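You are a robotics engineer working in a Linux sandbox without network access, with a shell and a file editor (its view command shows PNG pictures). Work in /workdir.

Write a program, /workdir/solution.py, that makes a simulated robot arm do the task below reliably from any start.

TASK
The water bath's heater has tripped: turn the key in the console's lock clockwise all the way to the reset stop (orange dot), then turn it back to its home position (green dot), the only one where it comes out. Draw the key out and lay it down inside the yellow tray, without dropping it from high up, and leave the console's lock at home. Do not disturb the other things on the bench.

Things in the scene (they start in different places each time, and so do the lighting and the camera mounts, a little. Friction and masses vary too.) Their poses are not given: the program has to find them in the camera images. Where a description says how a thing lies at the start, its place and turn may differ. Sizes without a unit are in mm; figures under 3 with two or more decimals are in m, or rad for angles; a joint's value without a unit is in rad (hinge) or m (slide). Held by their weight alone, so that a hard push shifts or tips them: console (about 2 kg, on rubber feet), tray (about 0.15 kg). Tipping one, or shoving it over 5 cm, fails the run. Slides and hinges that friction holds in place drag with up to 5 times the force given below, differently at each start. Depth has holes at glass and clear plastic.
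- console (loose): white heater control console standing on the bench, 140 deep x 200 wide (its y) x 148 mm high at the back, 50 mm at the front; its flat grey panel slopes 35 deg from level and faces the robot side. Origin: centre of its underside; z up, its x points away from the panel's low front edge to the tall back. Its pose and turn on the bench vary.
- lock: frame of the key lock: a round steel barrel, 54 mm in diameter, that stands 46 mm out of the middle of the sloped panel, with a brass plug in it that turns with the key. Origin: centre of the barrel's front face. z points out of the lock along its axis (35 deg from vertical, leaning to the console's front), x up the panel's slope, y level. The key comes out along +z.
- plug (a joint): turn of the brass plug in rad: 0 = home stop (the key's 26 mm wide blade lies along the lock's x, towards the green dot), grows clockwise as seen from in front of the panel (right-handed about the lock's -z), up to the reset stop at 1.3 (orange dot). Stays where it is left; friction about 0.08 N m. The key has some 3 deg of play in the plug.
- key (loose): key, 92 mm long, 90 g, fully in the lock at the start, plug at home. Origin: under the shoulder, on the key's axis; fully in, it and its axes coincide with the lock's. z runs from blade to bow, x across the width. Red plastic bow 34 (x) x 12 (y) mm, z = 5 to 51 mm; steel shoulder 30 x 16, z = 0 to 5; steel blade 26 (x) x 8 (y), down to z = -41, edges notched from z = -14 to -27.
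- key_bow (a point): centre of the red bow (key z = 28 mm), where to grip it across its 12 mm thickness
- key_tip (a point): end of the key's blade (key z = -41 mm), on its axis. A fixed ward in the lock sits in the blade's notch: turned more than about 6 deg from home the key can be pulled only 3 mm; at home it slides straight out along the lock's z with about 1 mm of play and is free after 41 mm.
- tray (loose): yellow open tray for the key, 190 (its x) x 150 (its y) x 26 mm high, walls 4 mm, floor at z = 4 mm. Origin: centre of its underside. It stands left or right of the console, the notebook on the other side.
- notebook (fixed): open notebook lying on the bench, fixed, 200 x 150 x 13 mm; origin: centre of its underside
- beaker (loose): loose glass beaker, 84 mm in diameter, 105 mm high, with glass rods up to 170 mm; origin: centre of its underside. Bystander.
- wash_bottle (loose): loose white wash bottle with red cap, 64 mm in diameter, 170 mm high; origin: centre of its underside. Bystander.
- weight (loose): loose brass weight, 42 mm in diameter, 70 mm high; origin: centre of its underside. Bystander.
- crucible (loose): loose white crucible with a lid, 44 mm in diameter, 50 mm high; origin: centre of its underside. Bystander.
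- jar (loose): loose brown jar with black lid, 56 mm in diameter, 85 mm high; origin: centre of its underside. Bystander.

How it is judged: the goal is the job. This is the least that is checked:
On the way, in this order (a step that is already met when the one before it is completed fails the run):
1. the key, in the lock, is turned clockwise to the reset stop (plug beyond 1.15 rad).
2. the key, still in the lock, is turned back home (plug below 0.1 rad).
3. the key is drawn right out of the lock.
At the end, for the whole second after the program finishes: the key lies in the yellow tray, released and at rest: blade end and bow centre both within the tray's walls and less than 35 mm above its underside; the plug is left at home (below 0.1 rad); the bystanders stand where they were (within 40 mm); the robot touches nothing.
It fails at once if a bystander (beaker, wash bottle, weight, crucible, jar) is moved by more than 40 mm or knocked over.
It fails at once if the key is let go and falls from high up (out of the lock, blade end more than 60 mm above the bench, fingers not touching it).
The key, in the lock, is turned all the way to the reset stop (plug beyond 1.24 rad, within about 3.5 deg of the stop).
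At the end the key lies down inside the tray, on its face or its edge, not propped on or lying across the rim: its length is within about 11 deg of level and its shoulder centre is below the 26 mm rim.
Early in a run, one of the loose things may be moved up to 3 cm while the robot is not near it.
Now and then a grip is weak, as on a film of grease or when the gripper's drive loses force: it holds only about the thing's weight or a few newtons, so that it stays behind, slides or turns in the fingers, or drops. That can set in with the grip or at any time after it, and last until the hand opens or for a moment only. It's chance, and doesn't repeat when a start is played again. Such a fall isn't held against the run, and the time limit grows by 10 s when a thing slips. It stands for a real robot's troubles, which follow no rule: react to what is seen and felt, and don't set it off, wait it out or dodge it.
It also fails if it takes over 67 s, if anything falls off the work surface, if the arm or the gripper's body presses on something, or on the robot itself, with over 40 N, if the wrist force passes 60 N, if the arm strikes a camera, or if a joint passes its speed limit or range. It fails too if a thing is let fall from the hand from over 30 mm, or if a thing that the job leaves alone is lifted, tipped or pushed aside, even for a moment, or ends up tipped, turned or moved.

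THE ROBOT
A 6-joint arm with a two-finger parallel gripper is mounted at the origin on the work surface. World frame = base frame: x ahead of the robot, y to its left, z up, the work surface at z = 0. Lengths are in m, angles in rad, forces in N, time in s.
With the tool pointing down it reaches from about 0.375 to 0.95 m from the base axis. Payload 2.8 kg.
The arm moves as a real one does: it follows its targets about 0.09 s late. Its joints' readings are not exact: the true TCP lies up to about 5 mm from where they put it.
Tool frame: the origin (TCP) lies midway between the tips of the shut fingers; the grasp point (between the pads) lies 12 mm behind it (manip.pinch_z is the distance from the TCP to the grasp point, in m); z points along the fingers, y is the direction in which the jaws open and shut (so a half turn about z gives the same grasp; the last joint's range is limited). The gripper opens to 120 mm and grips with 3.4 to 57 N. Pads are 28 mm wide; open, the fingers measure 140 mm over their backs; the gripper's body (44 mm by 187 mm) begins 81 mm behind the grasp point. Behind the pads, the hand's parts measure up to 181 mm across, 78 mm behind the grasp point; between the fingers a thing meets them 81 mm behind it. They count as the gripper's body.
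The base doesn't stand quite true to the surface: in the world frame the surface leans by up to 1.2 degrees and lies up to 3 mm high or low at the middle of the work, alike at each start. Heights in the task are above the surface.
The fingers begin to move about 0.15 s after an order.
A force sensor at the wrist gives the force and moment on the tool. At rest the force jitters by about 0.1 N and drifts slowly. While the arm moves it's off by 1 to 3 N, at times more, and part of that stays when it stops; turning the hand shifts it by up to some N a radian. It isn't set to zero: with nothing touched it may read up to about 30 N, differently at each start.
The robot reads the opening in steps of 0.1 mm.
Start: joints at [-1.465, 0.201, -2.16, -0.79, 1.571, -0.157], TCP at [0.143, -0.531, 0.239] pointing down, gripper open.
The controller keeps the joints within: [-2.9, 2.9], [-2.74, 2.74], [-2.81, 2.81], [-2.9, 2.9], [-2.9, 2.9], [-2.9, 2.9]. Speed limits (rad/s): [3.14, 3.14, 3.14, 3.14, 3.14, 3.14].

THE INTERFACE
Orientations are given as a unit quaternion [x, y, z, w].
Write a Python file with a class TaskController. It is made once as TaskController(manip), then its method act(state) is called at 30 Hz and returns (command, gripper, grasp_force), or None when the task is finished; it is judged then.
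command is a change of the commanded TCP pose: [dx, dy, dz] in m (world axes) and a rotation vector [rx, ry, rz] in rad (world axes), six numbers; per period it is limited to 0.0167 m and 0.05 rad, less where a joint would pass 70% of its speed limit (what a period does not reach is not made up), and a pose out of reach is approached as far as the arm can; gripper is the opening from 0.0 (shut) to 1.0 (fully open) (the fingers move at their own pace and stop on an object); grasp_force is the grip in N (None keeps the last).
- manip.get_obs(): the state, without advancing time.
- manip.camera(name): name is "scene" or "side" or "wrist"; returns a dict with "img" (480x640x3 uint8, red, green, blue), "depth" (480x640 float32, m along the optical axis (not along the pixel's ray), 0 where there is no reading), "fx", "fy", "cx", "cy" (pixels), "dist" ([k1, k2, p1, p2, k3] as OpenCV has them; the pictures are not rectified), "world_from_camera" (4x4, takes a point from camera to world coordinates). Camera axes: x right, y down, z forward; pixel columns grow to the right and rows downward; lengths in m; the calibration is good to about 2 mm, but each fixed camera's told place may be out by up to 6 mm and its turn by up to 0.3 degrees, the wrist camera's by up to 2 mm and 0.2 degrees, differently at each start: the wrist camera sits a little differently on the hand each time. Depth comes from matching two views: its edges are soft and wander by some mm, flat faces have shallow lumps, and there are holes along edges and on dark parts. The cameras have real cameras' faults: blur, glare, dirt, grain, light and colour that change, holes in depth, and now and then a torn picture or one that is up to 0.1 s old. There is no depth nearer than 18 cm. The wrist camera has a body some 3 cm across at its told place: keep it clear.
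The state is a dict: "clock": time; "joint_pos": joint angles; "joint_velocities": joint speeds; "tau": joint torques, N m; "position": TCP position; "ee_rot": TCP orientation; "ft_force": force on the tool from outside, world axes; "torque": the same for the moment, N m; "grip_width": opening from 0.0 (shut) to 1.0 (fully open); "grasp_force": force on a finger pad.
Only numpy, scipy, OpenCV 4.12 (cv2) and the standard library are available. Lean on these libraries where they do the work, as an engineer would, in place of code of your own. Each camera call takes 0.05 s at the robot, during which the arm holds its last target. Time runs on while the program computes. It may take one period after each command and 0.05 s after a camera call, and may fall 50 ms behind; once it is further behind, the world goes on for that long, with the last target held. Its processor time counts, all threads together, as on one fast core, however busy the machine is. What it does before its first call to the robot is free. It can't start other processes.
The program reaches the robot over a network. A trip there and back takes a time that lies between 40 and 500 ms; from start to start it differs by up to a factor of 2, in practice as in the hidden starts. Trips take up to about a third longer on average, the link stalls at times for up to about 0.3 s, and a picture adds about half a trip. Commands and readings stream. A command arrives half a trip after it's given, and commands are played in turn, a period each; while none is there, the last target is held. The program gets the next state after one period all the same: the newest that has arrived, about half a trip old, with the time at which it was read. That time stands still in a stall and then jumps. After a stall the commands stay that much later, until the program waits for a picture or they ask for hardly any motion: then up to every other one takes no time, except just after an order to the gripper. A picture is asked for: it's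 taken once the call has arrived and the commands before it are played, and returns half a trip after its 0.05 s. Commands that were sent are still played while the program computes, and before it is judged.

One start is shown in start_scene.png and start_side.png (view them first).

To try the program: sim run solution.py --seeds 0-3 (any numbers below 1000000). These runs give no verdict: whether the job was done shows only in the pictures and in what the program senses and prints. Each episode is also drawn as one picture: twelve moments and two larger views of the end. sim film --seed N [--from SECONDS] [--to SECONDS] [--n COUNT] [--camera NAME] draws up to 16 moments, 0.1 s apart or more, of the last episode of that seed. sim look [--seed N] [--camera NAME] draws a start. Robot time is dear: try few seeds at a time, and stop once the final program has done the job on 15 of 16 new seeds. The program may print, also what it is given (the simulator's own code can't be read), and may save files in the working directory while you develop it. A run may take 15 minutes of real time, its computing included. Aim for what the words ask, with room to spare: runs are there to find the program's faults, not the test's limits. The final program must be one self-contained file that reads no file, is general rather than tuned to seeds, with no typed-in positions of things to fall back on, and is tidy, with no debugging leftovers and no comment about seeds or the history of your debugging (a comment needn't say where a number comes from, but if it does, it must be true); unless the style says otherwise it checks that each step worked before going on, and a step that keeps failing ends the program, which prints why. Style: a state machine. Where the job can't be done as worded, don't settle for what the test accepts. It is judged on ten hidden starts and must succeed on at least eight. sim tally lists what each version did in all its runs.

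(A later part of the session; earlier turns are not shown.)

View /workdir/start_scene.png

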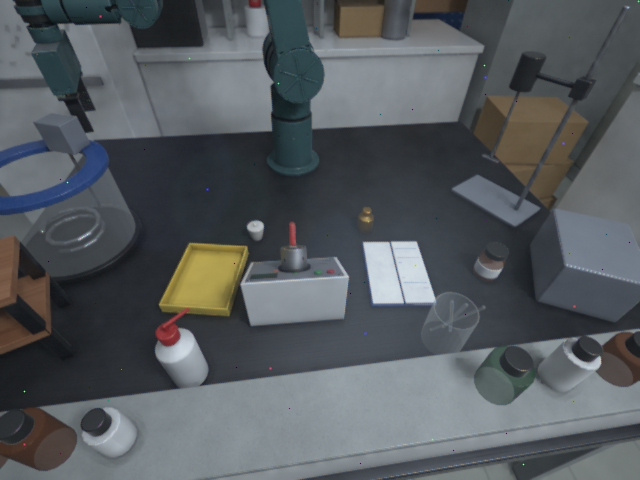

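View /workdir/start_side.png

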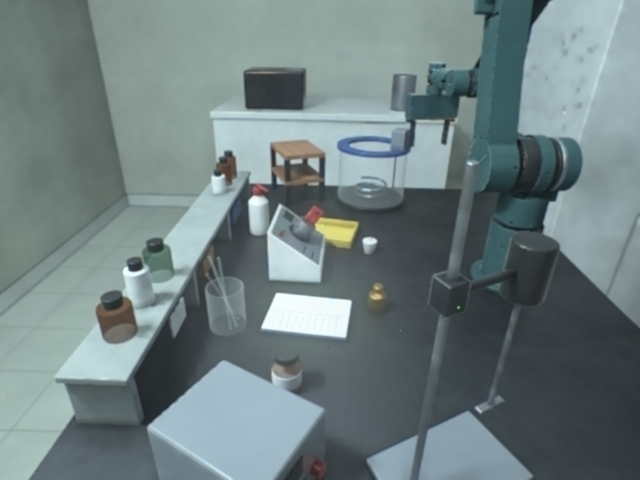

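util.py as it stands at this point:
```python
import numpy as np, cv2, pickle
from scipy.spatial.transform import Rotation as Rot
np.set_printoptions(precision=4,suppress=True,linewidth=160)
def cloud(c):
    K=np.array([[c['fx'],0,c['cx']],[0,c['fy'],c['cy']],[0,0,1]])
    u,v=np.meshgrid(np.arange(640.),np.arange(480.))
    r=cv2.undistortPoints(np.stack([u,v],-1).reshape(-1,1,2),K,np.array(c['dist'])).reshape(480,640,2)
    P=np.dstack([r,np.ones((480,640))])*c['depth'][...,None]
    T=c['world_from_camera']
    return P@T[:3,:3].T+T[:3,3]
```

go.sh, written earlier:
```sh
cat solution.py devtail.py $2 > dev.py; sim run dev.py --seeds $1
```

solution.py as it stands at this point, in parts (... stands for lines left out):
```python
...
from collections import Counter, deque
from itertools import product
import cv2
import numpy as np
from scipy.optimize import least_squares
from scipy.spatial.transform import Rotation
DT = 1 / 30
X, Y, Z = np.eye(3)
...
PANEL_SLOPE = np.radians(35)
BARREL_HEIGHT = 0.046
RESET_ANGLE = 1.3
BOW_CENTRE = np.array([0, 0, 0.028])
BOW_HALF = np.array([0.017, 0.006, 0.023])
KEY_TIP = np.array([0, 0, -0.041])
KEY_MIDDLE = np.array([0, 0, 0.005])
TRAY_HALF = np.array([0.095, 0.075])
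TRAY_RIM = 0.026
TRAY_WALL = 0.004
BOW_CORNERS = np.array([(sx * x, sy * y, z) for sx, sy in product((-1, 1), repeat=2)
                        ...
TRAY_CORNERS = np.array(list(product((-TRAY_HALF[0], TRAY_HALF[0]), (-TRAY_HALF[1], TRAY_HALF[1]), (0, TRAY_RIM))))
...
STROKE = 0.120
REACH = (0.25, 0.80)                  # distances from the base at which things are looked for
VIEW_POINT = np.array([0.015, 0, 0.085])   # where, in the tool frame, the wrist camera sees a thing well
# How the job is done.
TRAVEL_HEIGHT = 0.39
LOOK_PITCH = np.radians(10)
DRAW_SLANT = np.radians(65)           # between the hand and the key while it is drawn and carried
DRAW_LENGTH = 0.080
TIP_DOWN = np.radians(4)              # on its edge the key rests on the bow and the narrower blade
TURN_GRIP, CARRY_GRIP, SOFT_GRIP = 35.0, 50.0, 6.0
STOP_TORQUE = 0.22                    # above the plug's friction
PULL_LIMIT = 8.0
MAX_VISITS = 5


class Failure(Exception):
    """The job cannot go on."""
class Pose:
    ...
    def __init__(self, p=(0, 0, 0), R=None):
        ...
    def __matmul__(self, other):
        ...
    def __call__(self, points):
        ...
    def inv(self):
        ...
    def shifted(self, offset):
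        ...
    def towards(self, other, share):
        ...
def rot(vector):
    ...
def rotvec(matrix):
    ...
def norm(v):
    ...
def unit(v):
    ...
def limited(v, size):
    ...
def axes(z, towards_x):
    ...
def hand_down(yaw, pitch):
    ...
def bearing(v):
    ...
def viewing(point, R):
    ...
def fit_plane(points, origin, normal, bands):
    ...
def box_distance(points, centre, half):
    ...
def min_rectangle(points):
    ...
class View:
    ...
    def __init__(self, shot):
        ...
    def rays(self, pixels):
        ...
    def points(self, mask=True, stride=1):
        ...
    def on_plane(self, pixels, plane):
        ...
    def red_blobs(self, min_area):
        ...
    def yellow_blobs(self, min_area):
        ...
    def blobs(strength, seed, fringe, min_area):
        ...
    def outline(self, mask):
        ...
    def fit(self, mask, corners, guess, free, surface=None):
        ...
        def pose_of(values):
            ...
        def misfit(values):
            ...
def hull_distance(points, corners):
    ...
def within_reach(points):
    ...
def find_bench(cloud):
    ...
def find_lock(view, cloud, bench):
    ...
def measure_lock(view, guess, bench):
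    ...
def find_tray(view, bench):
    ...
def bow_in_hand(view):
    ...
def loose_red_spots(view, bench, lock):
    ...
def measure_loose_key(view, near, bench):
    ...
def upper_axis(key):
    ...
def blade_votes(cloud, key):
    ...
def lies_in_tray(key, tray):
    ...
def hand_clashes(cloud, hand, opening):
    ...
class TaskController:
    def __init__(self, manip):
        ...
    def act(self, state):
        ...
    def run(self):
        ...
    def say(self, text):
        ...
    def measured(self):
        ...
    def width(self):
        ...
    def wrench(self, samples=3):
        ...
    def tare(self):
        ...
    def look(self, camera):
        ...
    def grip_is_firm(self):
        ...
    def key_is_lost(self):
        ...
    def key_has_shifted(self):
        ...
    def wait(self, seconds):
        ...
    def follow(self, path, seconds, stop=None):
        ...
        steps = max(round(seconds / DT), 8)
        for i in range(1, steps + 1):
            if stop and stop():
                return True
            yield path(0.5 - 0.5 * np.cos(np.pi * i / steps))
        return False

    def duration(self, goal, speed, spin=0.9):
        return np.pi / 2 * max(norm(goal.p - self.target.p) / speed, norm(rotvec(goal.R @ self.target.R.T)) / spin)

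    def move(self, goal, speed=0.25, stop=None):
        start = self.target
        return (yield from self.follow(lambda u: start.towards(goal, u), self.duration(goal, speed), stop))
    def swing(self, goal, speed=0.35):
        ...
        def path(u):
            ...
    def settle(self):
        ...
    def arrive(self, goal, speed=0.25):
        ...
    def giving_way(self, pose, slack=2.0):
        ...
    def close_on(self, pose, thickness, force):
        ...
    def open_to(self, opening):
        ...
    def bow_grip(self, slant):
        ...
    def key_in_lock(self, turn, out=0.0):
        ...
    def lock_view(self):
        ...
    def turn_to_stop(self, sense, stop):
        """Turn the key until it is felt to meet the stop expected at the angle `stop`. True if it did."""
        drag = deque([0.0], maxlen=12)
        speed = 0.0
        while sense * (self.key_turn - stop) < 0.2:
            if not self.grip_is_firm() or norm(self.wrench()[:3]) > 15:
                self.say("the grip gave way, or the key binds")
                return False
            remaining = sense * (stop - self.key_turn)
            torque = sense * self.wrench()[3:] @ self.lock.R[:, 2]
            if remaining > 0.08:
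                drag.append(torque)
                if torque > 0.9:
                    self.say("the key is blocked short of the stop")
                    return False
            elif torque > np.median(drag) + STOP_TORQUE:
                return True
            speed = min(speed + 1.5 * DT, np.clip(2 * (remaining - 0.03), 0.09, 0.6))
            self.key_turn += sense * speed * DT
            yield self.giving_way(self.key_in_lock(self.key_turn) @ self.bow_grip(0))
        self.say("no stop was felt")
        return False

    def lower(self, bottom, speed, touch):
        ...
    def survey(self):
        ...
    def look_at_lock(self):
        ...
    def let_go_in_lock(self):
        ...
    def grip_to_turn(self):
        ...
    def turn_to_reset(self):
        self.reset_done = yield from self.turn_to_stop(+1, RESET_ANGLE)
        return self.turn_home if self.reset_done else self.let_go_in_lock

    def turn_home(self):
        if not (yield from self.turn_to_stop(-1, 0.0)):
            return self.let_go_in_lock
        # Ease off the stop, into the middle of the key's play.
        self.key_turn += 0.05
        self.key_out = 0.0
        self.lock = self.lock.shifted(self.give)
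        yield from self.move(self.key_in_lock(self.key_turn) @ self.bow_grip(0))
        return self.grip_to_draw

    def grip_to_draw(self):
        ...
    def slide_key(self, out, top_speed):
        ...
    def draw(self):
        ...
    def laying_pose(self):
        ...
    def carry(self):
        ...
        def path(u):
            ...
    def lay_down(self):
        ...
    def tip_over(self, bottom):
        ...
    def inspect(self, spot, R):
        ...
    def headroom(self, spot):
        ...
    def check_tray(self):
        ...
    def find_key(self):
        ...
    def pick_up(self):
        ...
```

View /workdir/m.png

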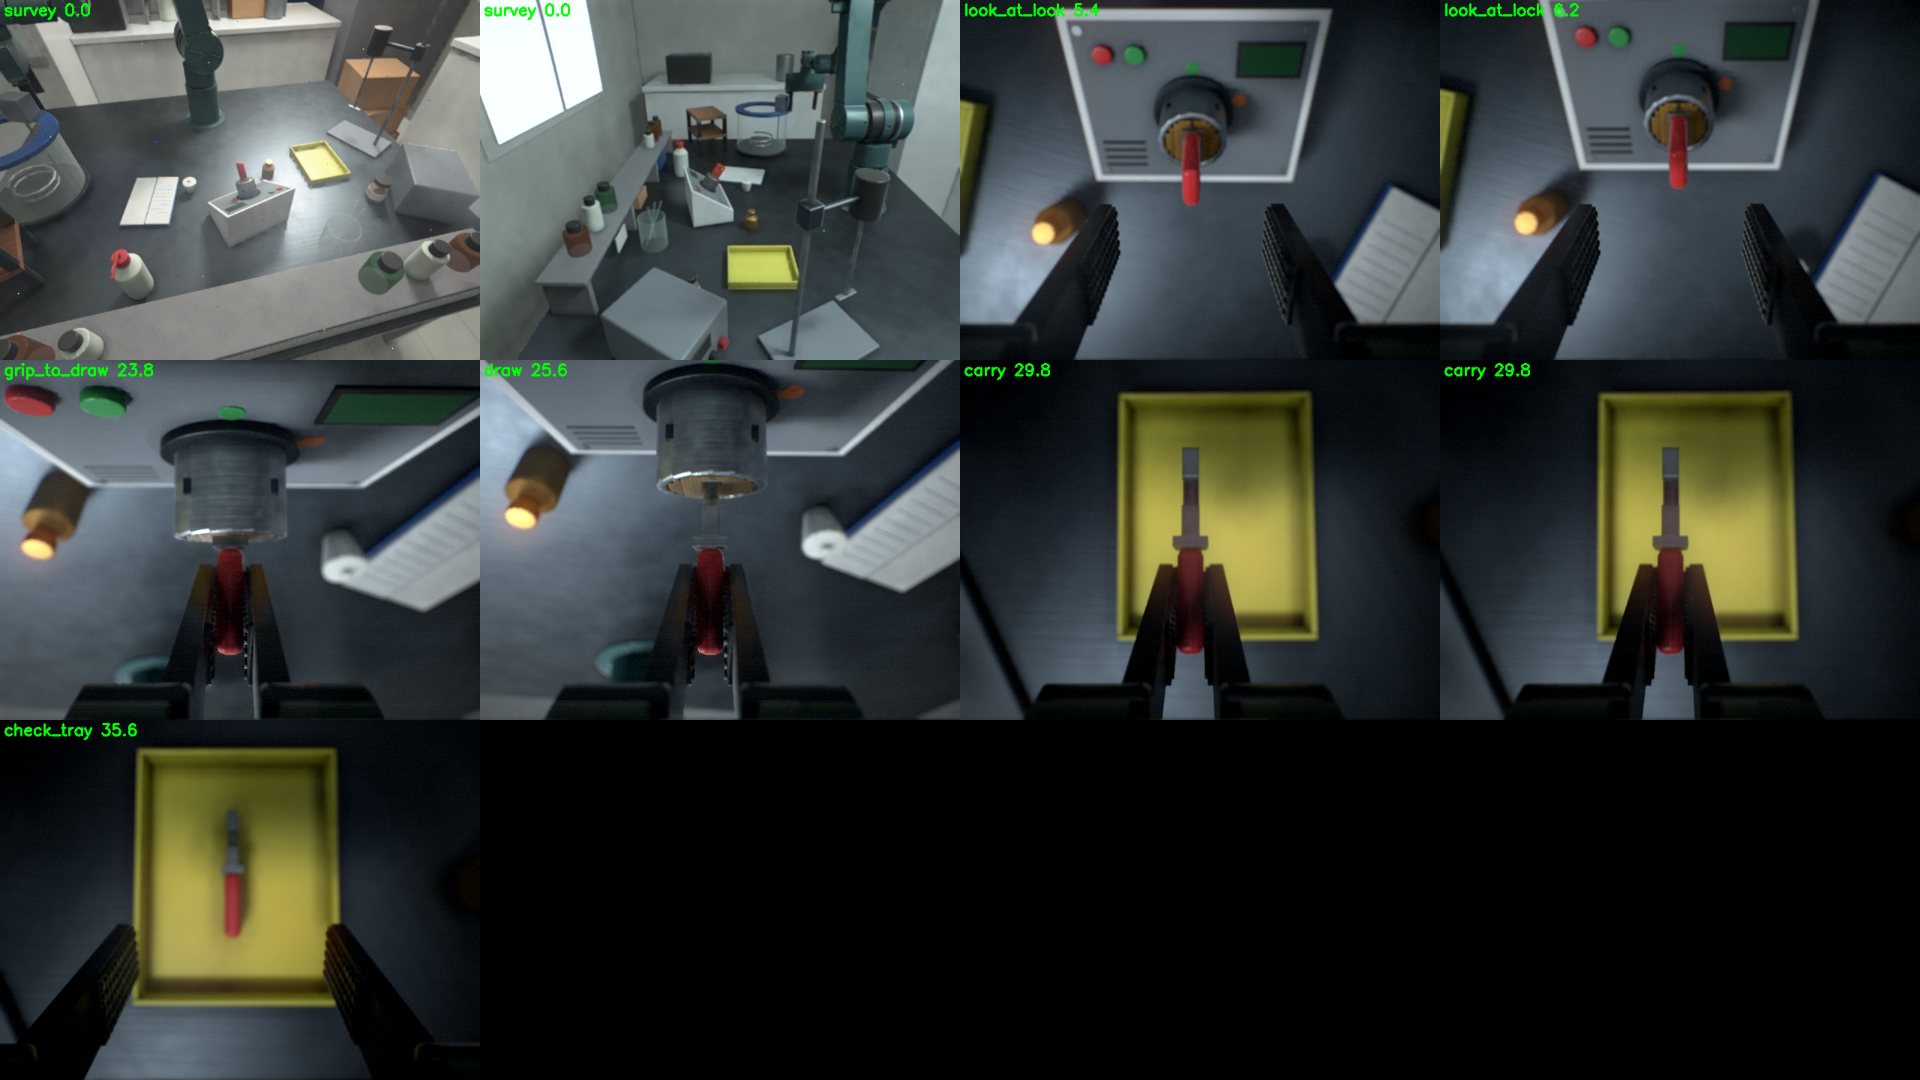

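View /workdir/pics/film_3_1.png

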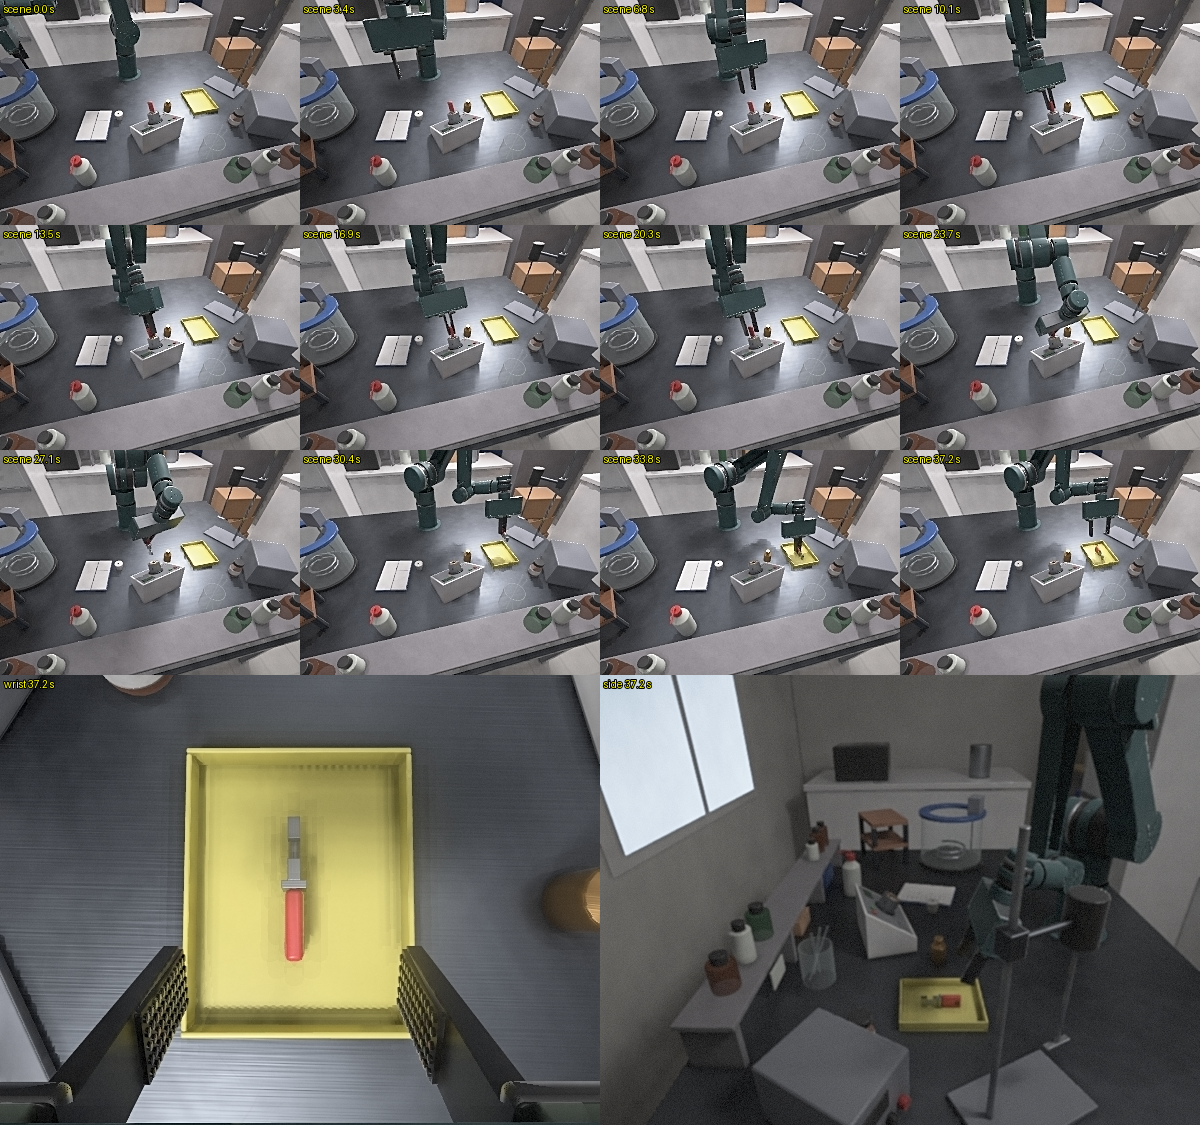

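```bash
cd /workdir; python3 - <<'E'
s=open('solution.py').read()
def rep(a,b):
    global s
    assert s.count(a)==1,a
    s=s.replace(a,b)
rep("STOP_TORQUE = 0.22 ","PLAY = 0.08                           # the hand turns this far beyond the plug before a stop is felt\nSTOP_TORQUE = 0.22 ")
rep("self.turn_to_stop(+1, RESET_ANGLE)","self.turn_to_stop(+1, RESET_ANGLE + PLAY)")
rep("self.turn_to_stop(-1, 0.0)","self.turn_to_stop(-1, -PLAY)")
rep("self.key_turn += 0.05","self.key_turn += PLAY + 0.01")
rep("if remaining > 0.08:","if remaining > 0.07:")
rep("np.clip(2 * (remaining - 0.03), 0.09, 0.6)","np.clip(2.5 * (remaining - 0.02), 0.09, 0.6)")
rep("def duration(self, goal, speed, spin=0.9)","def duration(self, goal, speed, spin=0.8)")
open('solution.py','w').write(s)
E
python3 - <<'E'
from util import *
log,pics=pickle.load(open('data/run_2147708.pkl','rb'))
for l in log:
    if abs(l['joint_velocities']).max()>1.8: print(l['clock'],l['cur'],l['joint_velocities'],l['joint_pos'])
E
bash go.sh 2-5
```

```text
6.7333 grip_to_turn [-0.1061  0.741  -0.4762 -1.8882  0.2726 -0.034 ] [-0.1413  0.1843 -2.4768 -1.3568  1.667  -0.3795]
6.775 grip_to_turn [-0.1148  0.8958 -0.4757 -2.0583  0.3    -0.0207] [-0.1459  0.2186 -2.4967 -1.4395  1.679  -0.3805]
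6.8083 grip_to_turn [-0.1187  0.9892 -0.4499 -2.1181  0.304  -0.0156] [-0.1498  0.2501 -2.5122 -1.5092  1.6891 -0.3811]
6.8333 grip_to_turn [-0.1179  1.0461 -0.4173 -2.1481  0.307  -0.0091] [-0.1528  0.2756 -2.523  -1.5626  1.6967 -0.3814]
6.875 grip_to_turn [-0.1174  1.1238 -0.355  -2.1804  0.3098  0.0003] [-0.1577  0.3208 -2.5392 -1.6529  1.7096 -0.3816]
6.9083 grip_to_turn [-0.1172  1.1779 -0.3062 -2.192   0.3115  0.0005] [-0.1616  0.3592 -2.5502 -1.7258  1.72   -0.3816]
6.9417 grip_to_turn [-0.1158  1.2301 -0.257  -2.1964  0.3108 -0.0004] [-0.1655  0.3993 -2.5595 -1.799   1.7303 -0.3816]
6.9667 grip_to_turn [-0.1161  1.2627 -0.2205 -2.1776  0.3118 -0.0002] [-0.1684  0.4305 -2.5655 -1.8537  1.7381 -0.3816]
7.0083 grip_to_turn [-0.1142  1.2679 -0.1596 -2.0473  0.2916 -0.0002] [-0.1732  0.4835 -2.5735 -1.9423  1.7508 -0.3816]
7.0333 grip_to_turn [-0.1073  1.2251 -0.1247 -1.9062  0.2713 -0.0001] [-0.176   0.5148 -2.577  -1.9919  1.7578 -0.3816]
21.1417 grip_to_draw [ 0.1563 -0.5547  0.4662  1.8011 -0.357   0.1204] [-0.1045  0.4623 -2.4132 -1.502   1.614  -0.394 ]
21.1667 grip_to_draw [ 0.1555 -0.5165  0.4937  1.8021 -0.3569  0.1276] [-0.1006  0.4489 -2.4012 -1.4569  1.6051 -0.3909]
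seed 2: ran (35.99 s)
  peaks (forces smoothed over 0.04 s; joint_speed as a share of its limit): {'wrist_N': 12.06, 'joint_speed': 0.7}
  printed:
    LOG data/run_2148285.pkl
      0.0 s  survey
      4.1 s  look_at_lock
       lock [ 0.5405 -0.0132  0.14  ] -14.5 tray [ 0.502 -0.304  0.004] -12.0
      5.8 s  grip_to_turn
       lock [ 0.5295 -0.0166  0.1373] turn 0.000 out 0.0000 give [0. 0. 0.] w 0.0700 q [-0.17  0.09 -2.44 -1.13  1.56  0.08]
      9.4 s  turn_to_reset
       lock [ 0.5295 -0.0166  0.1373] turn 0.000 out 0.0000 give [0. 0. 0.] w 0.0119 q [-0.16  0.91 -2.55 -2.49  1.49  0.1 ]
     12.9 s  turn_home
       lock [ 0.5295 -0.0166  0.1373] turn 1.389 out 0.0000 give [4.  3.9 1.8] w 0.0119 q [-0.15  0.9  -2.54 -2.47  1.48  1.47]
     17.3 s  grip_to_draw
       lock [ 0.5289 -0.0164  0.1384] turn -0.037 out 0.0000 give [-0.7  0.2  1.1] w 0.0120 q [-0.16  0.91 -2.55 -2.49  1.5  -0.03]
     21.7 s  draw
       lock [ 0.5289 -0.0164  0.1384] turn -0.037 out 0.0000 give [ 0.   0.1 -0.1] w 0.0118 q [-0.19  0.44 -1.86 -0.2   1.57  0.07]
     25.1 s  carry
       lock [ 0.5289 -0.0164  0.1384] turn -0.037 out 0.0799 give [ 1.2  3.1 -1.2] w 0.0118 q [-0.18  0.26 -1.92 -0.08  1.58  0.08]
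     28.0 s  lay_down
     33.2 s  check_tray
     34.6 s  done: the lock is reset and at home, and the key lies in the tray
       key in tray [ 0.01  -0.002  0.02 ] tilt 1.6 [1. 0. 0.]
seed 3: ran (35.16 s)
  peaks (forces smoothed over 0.04 s; joint_speed as a share of its limit): {'wrist_N': 8.17, 'joint_speed': 0.7}
  printed:
    LOG data/run_2148285.pkl
      0.0 s  survey
      3.9 s  look_at_lock
       lock [ 0.5205 -0.0307  0.1412] 3.2 tray [ 0.533 -0.318  0.006] 0.8
      5.6 s  grip_to_turn
       lock [ 0.516  -0.0321  0.1376] turn 0.000 out -0.0000 give [0. 0. 0.] w 0.0700 q [-0.28  0.03 -2.49 -1.12  1.63 -0.33]
      9.2 s  turn_to_reset
       lock [ 0.516  -0.0321  0.1376] turn 0.000 out -0.0000 give [ 0.1 -0.4 -0.1] w 0.0119 q [-0.32  0.92 -2.61 -2.53  1.76 -0.31]
     12.9 s  turn_home
       lock [ 0.516  -0.0321  0.1376] turn 1.413 out -0.0000 give [2.2 2.  0.7] w 0.0119 q [-0.32  0.92 -2.6  -2.52  1.75  1.09]
     17.2 s  grip_to_draw
       lock [ 0.5173 -0.0335  0.1393] turn -0.027 out 0.0000 give [ 1.2 -1.4  1.7] w 0.0120 q [-0.32  0.91 -2.61 -2.51  1.75 -0.41]
     21.7 s  draw
       lock [ 0.5173 -0.0335  0.1393] turn -0.027 out 0.0000 give [-0.   0.1  0. ] w 0.0118 q [-0.17  0.42 -1.9  -0.23  1.43 -0.18]
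     25.2 s  carry
       lock [ 0.5173 -0.0335  0.1393] turn -0.027 out 0.0799 give [0.2 0.4 0. ] w 0.0118 q [-0.19  0.23 -1.96 -0.1   1.42 -0.19]
     28.0 s  lay_down
     32.6 s  check_tray
     33.8 s  done: the lock is reset and at home, and the key lies in the tray
       key in tray [0.008 0.001 0.02 ] tilt 0.6 [1. 0. 0.]
seed 4: ran (41.86 s)
  peaks (forces smoothed over 0.04 s; joint_speed as a share of its limit): {'wrist_N': 11.58, 'joint_speed': 0.66}
  printed:
    LOG data/run_2148285.pkl
      0.0 s  survey
      4.0 s  look_at_lock
       lock [0.5979 0.0094 0.1514] -12.1 tray [0.447 0.271 0.004] -0.6
      7.3 s  grip_to_turn
       lock [0.5863 0.0081 0.1334] turn 0.000 out 0.0000 give [0. 0. 0.] w 0.0700 q [-0.11  0.2  -2.32 -1.13  1.54  0.15]
     10.2 s  let_go_in_lock
     10.8 s  look_at_lock
       lock [0.5863 0.0081 0.1334] -15.0 tray [0.447 0.271 0.004] -0.6
     12.9 s  grip_to_turn
       lock [0.5864 0.0085 0.1334] turn 0.000 out 0.0000 give [0. 0. 0.] w 0.0700 q [-0.11  0.2  -2.32 -1.13  1.54  0.15]
     15.8 s  turn_to_reset
       lock [0.5864 0.0085 0.1334] turn 0.000 out 0.0000 give [0. 0. 0.] w 0.0119 q [-0.08  0.88 -2.39 -2.29  1.45  0.15]
     19.4 s  turn_home
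       lock [0.5864 0.0085 0.1334] turn 1.398 out 0.0000 give [3.  3.3 2.3] w 0.0119 q [-0.08  0.87 -2.38 -2.28  1.45  1.53]
     23.5 s  grip_to_draw
       lock [0.5863 0.0095 0.136 ] turn -0.020 out 0.0000 give [-0.1  1.1  2.5] w 0.0119 q [-0.07  0.86 -2.4  -2.28  1.45  0.06]
     27.8 s  draw
       lock [0.5863 0.0095 0.136 ] turn -0.020 out 0.0000 give [ 0.2  0.4 -0. ] w 0.0118 q [-0.14  0.55 -1.69 -0.14  1.61  0.11]
     31.3 s  carry
       lock [0.5863 0.0095 0.136 ] turn -0.020 out 0.0799 give [ 1.3  3.1 -1.2] w 0.0118 q [-0.13  0.38 -1.76 -0.04  1.61  0.13]
     34.2 s  lay_down
     39.1 s  check_tray
     40.5 s  done: the lock is reset and at home, and the key lies in the tray
       key in tray [0.008 0.001 0.021] tilt -0.8 [1. 0. 0.]
seed 5: ran (40.38 s)
  peaks (forces smoothed over 0.04 s; joint_speed as a share of its limit): {'wrist_N': 9.84, 'joint_speed': 0.68}
  printed:
    LOG data/run_2148284.pkl
      0.0 s  survey
      4.5 s  look_at_lock
       lock [0.5849 0.0405 0.1442] -5.1 tray [ 0.415 -0.216  0.01 ] -9.0
      6.3 s  grip_to_turn
       lock [0.576  0.0399 0.1336] turn 0.000 out 0.0000 give [0. 0. 0.] w 0.0700 q [-0.08  0.17 -2.32 -1.09  1.57  0.01]
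      9.5 s  turn_to_reset
       lock [0.576  0.0399 0.1336] turn 0.000 out 0.0000 give [0. 0. 0.] w 0.0119 q [-0.05  0.88 -2.42 -2.33  1.5   0.07]
     13.2 s  turn_home
       lock [0.576  0.0399 0.1336] turn 1.410 out 0.0000 give [1.1 1.5 0. ] w 0.0119 q [-0.05  0.88 -2.42 -2.33  1.5   1.46]
     17.5 s  grip_to_draw
       lock [0.5766 0.0398 0.1335] turn -0.028 out 0.0000 give [ 0.6 -0.1 -0.1] w 0.0119 q [-0.05  0.87 -2.42 -2.32  1.5  -0.04]
     21.9 s  draw
       lock [0.5766 0.0398 0.1335] turn -0.028 out 0.0000 give [0. 0. 0.] w 0.0118 q [-0.08  0.54 -1.71 -0.14  1.57  0.06]
     25.3 s  carry
       lock [0.5766 0.0398 0.1335] turn -0.028 out 0.0799 give [ 0.   0.2 -0.1] w 0.0118 q [-0.07  0.36 -1.78 -0.04  1.57  0.07]
     28.5 s  carry
       lock [0.5766 0.0398 0.1335] turn -0.028 out 0.0799 give [ 0.   0.2 -0.1] w 0.0118 q [-0.79  0.67 -2.72 -2.12  1.77 -0.61]
     30.0 s  carry
       lock [0.5766 0.0398 0.1335] turn -0.028 out 0.0799 give [ 0.   0.2 -0.1] w 0.0118 q [-0.79  0.67 -2.72 -2.12  1.77 -0.61]
     32.2 s  lay_down
     37.1 s  check_tray
     39.0 s  done: the lock is reset and at home, and the key lies in the tray
       key in tray [ 0.008 -0.001  0.021] tilt -1.5 [1. 0. 0.]
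seed 2 drawn, picture: /workdir/pics/film_7_2.png
seed 3 drawn, picture: /workdir/pics/film_7_3.png
seed 4 drawn, picture: /workdir/pics/film_7_4.png
seed 5 drawn, picture: /workdir/pics/film_7_5.png
4 run
```

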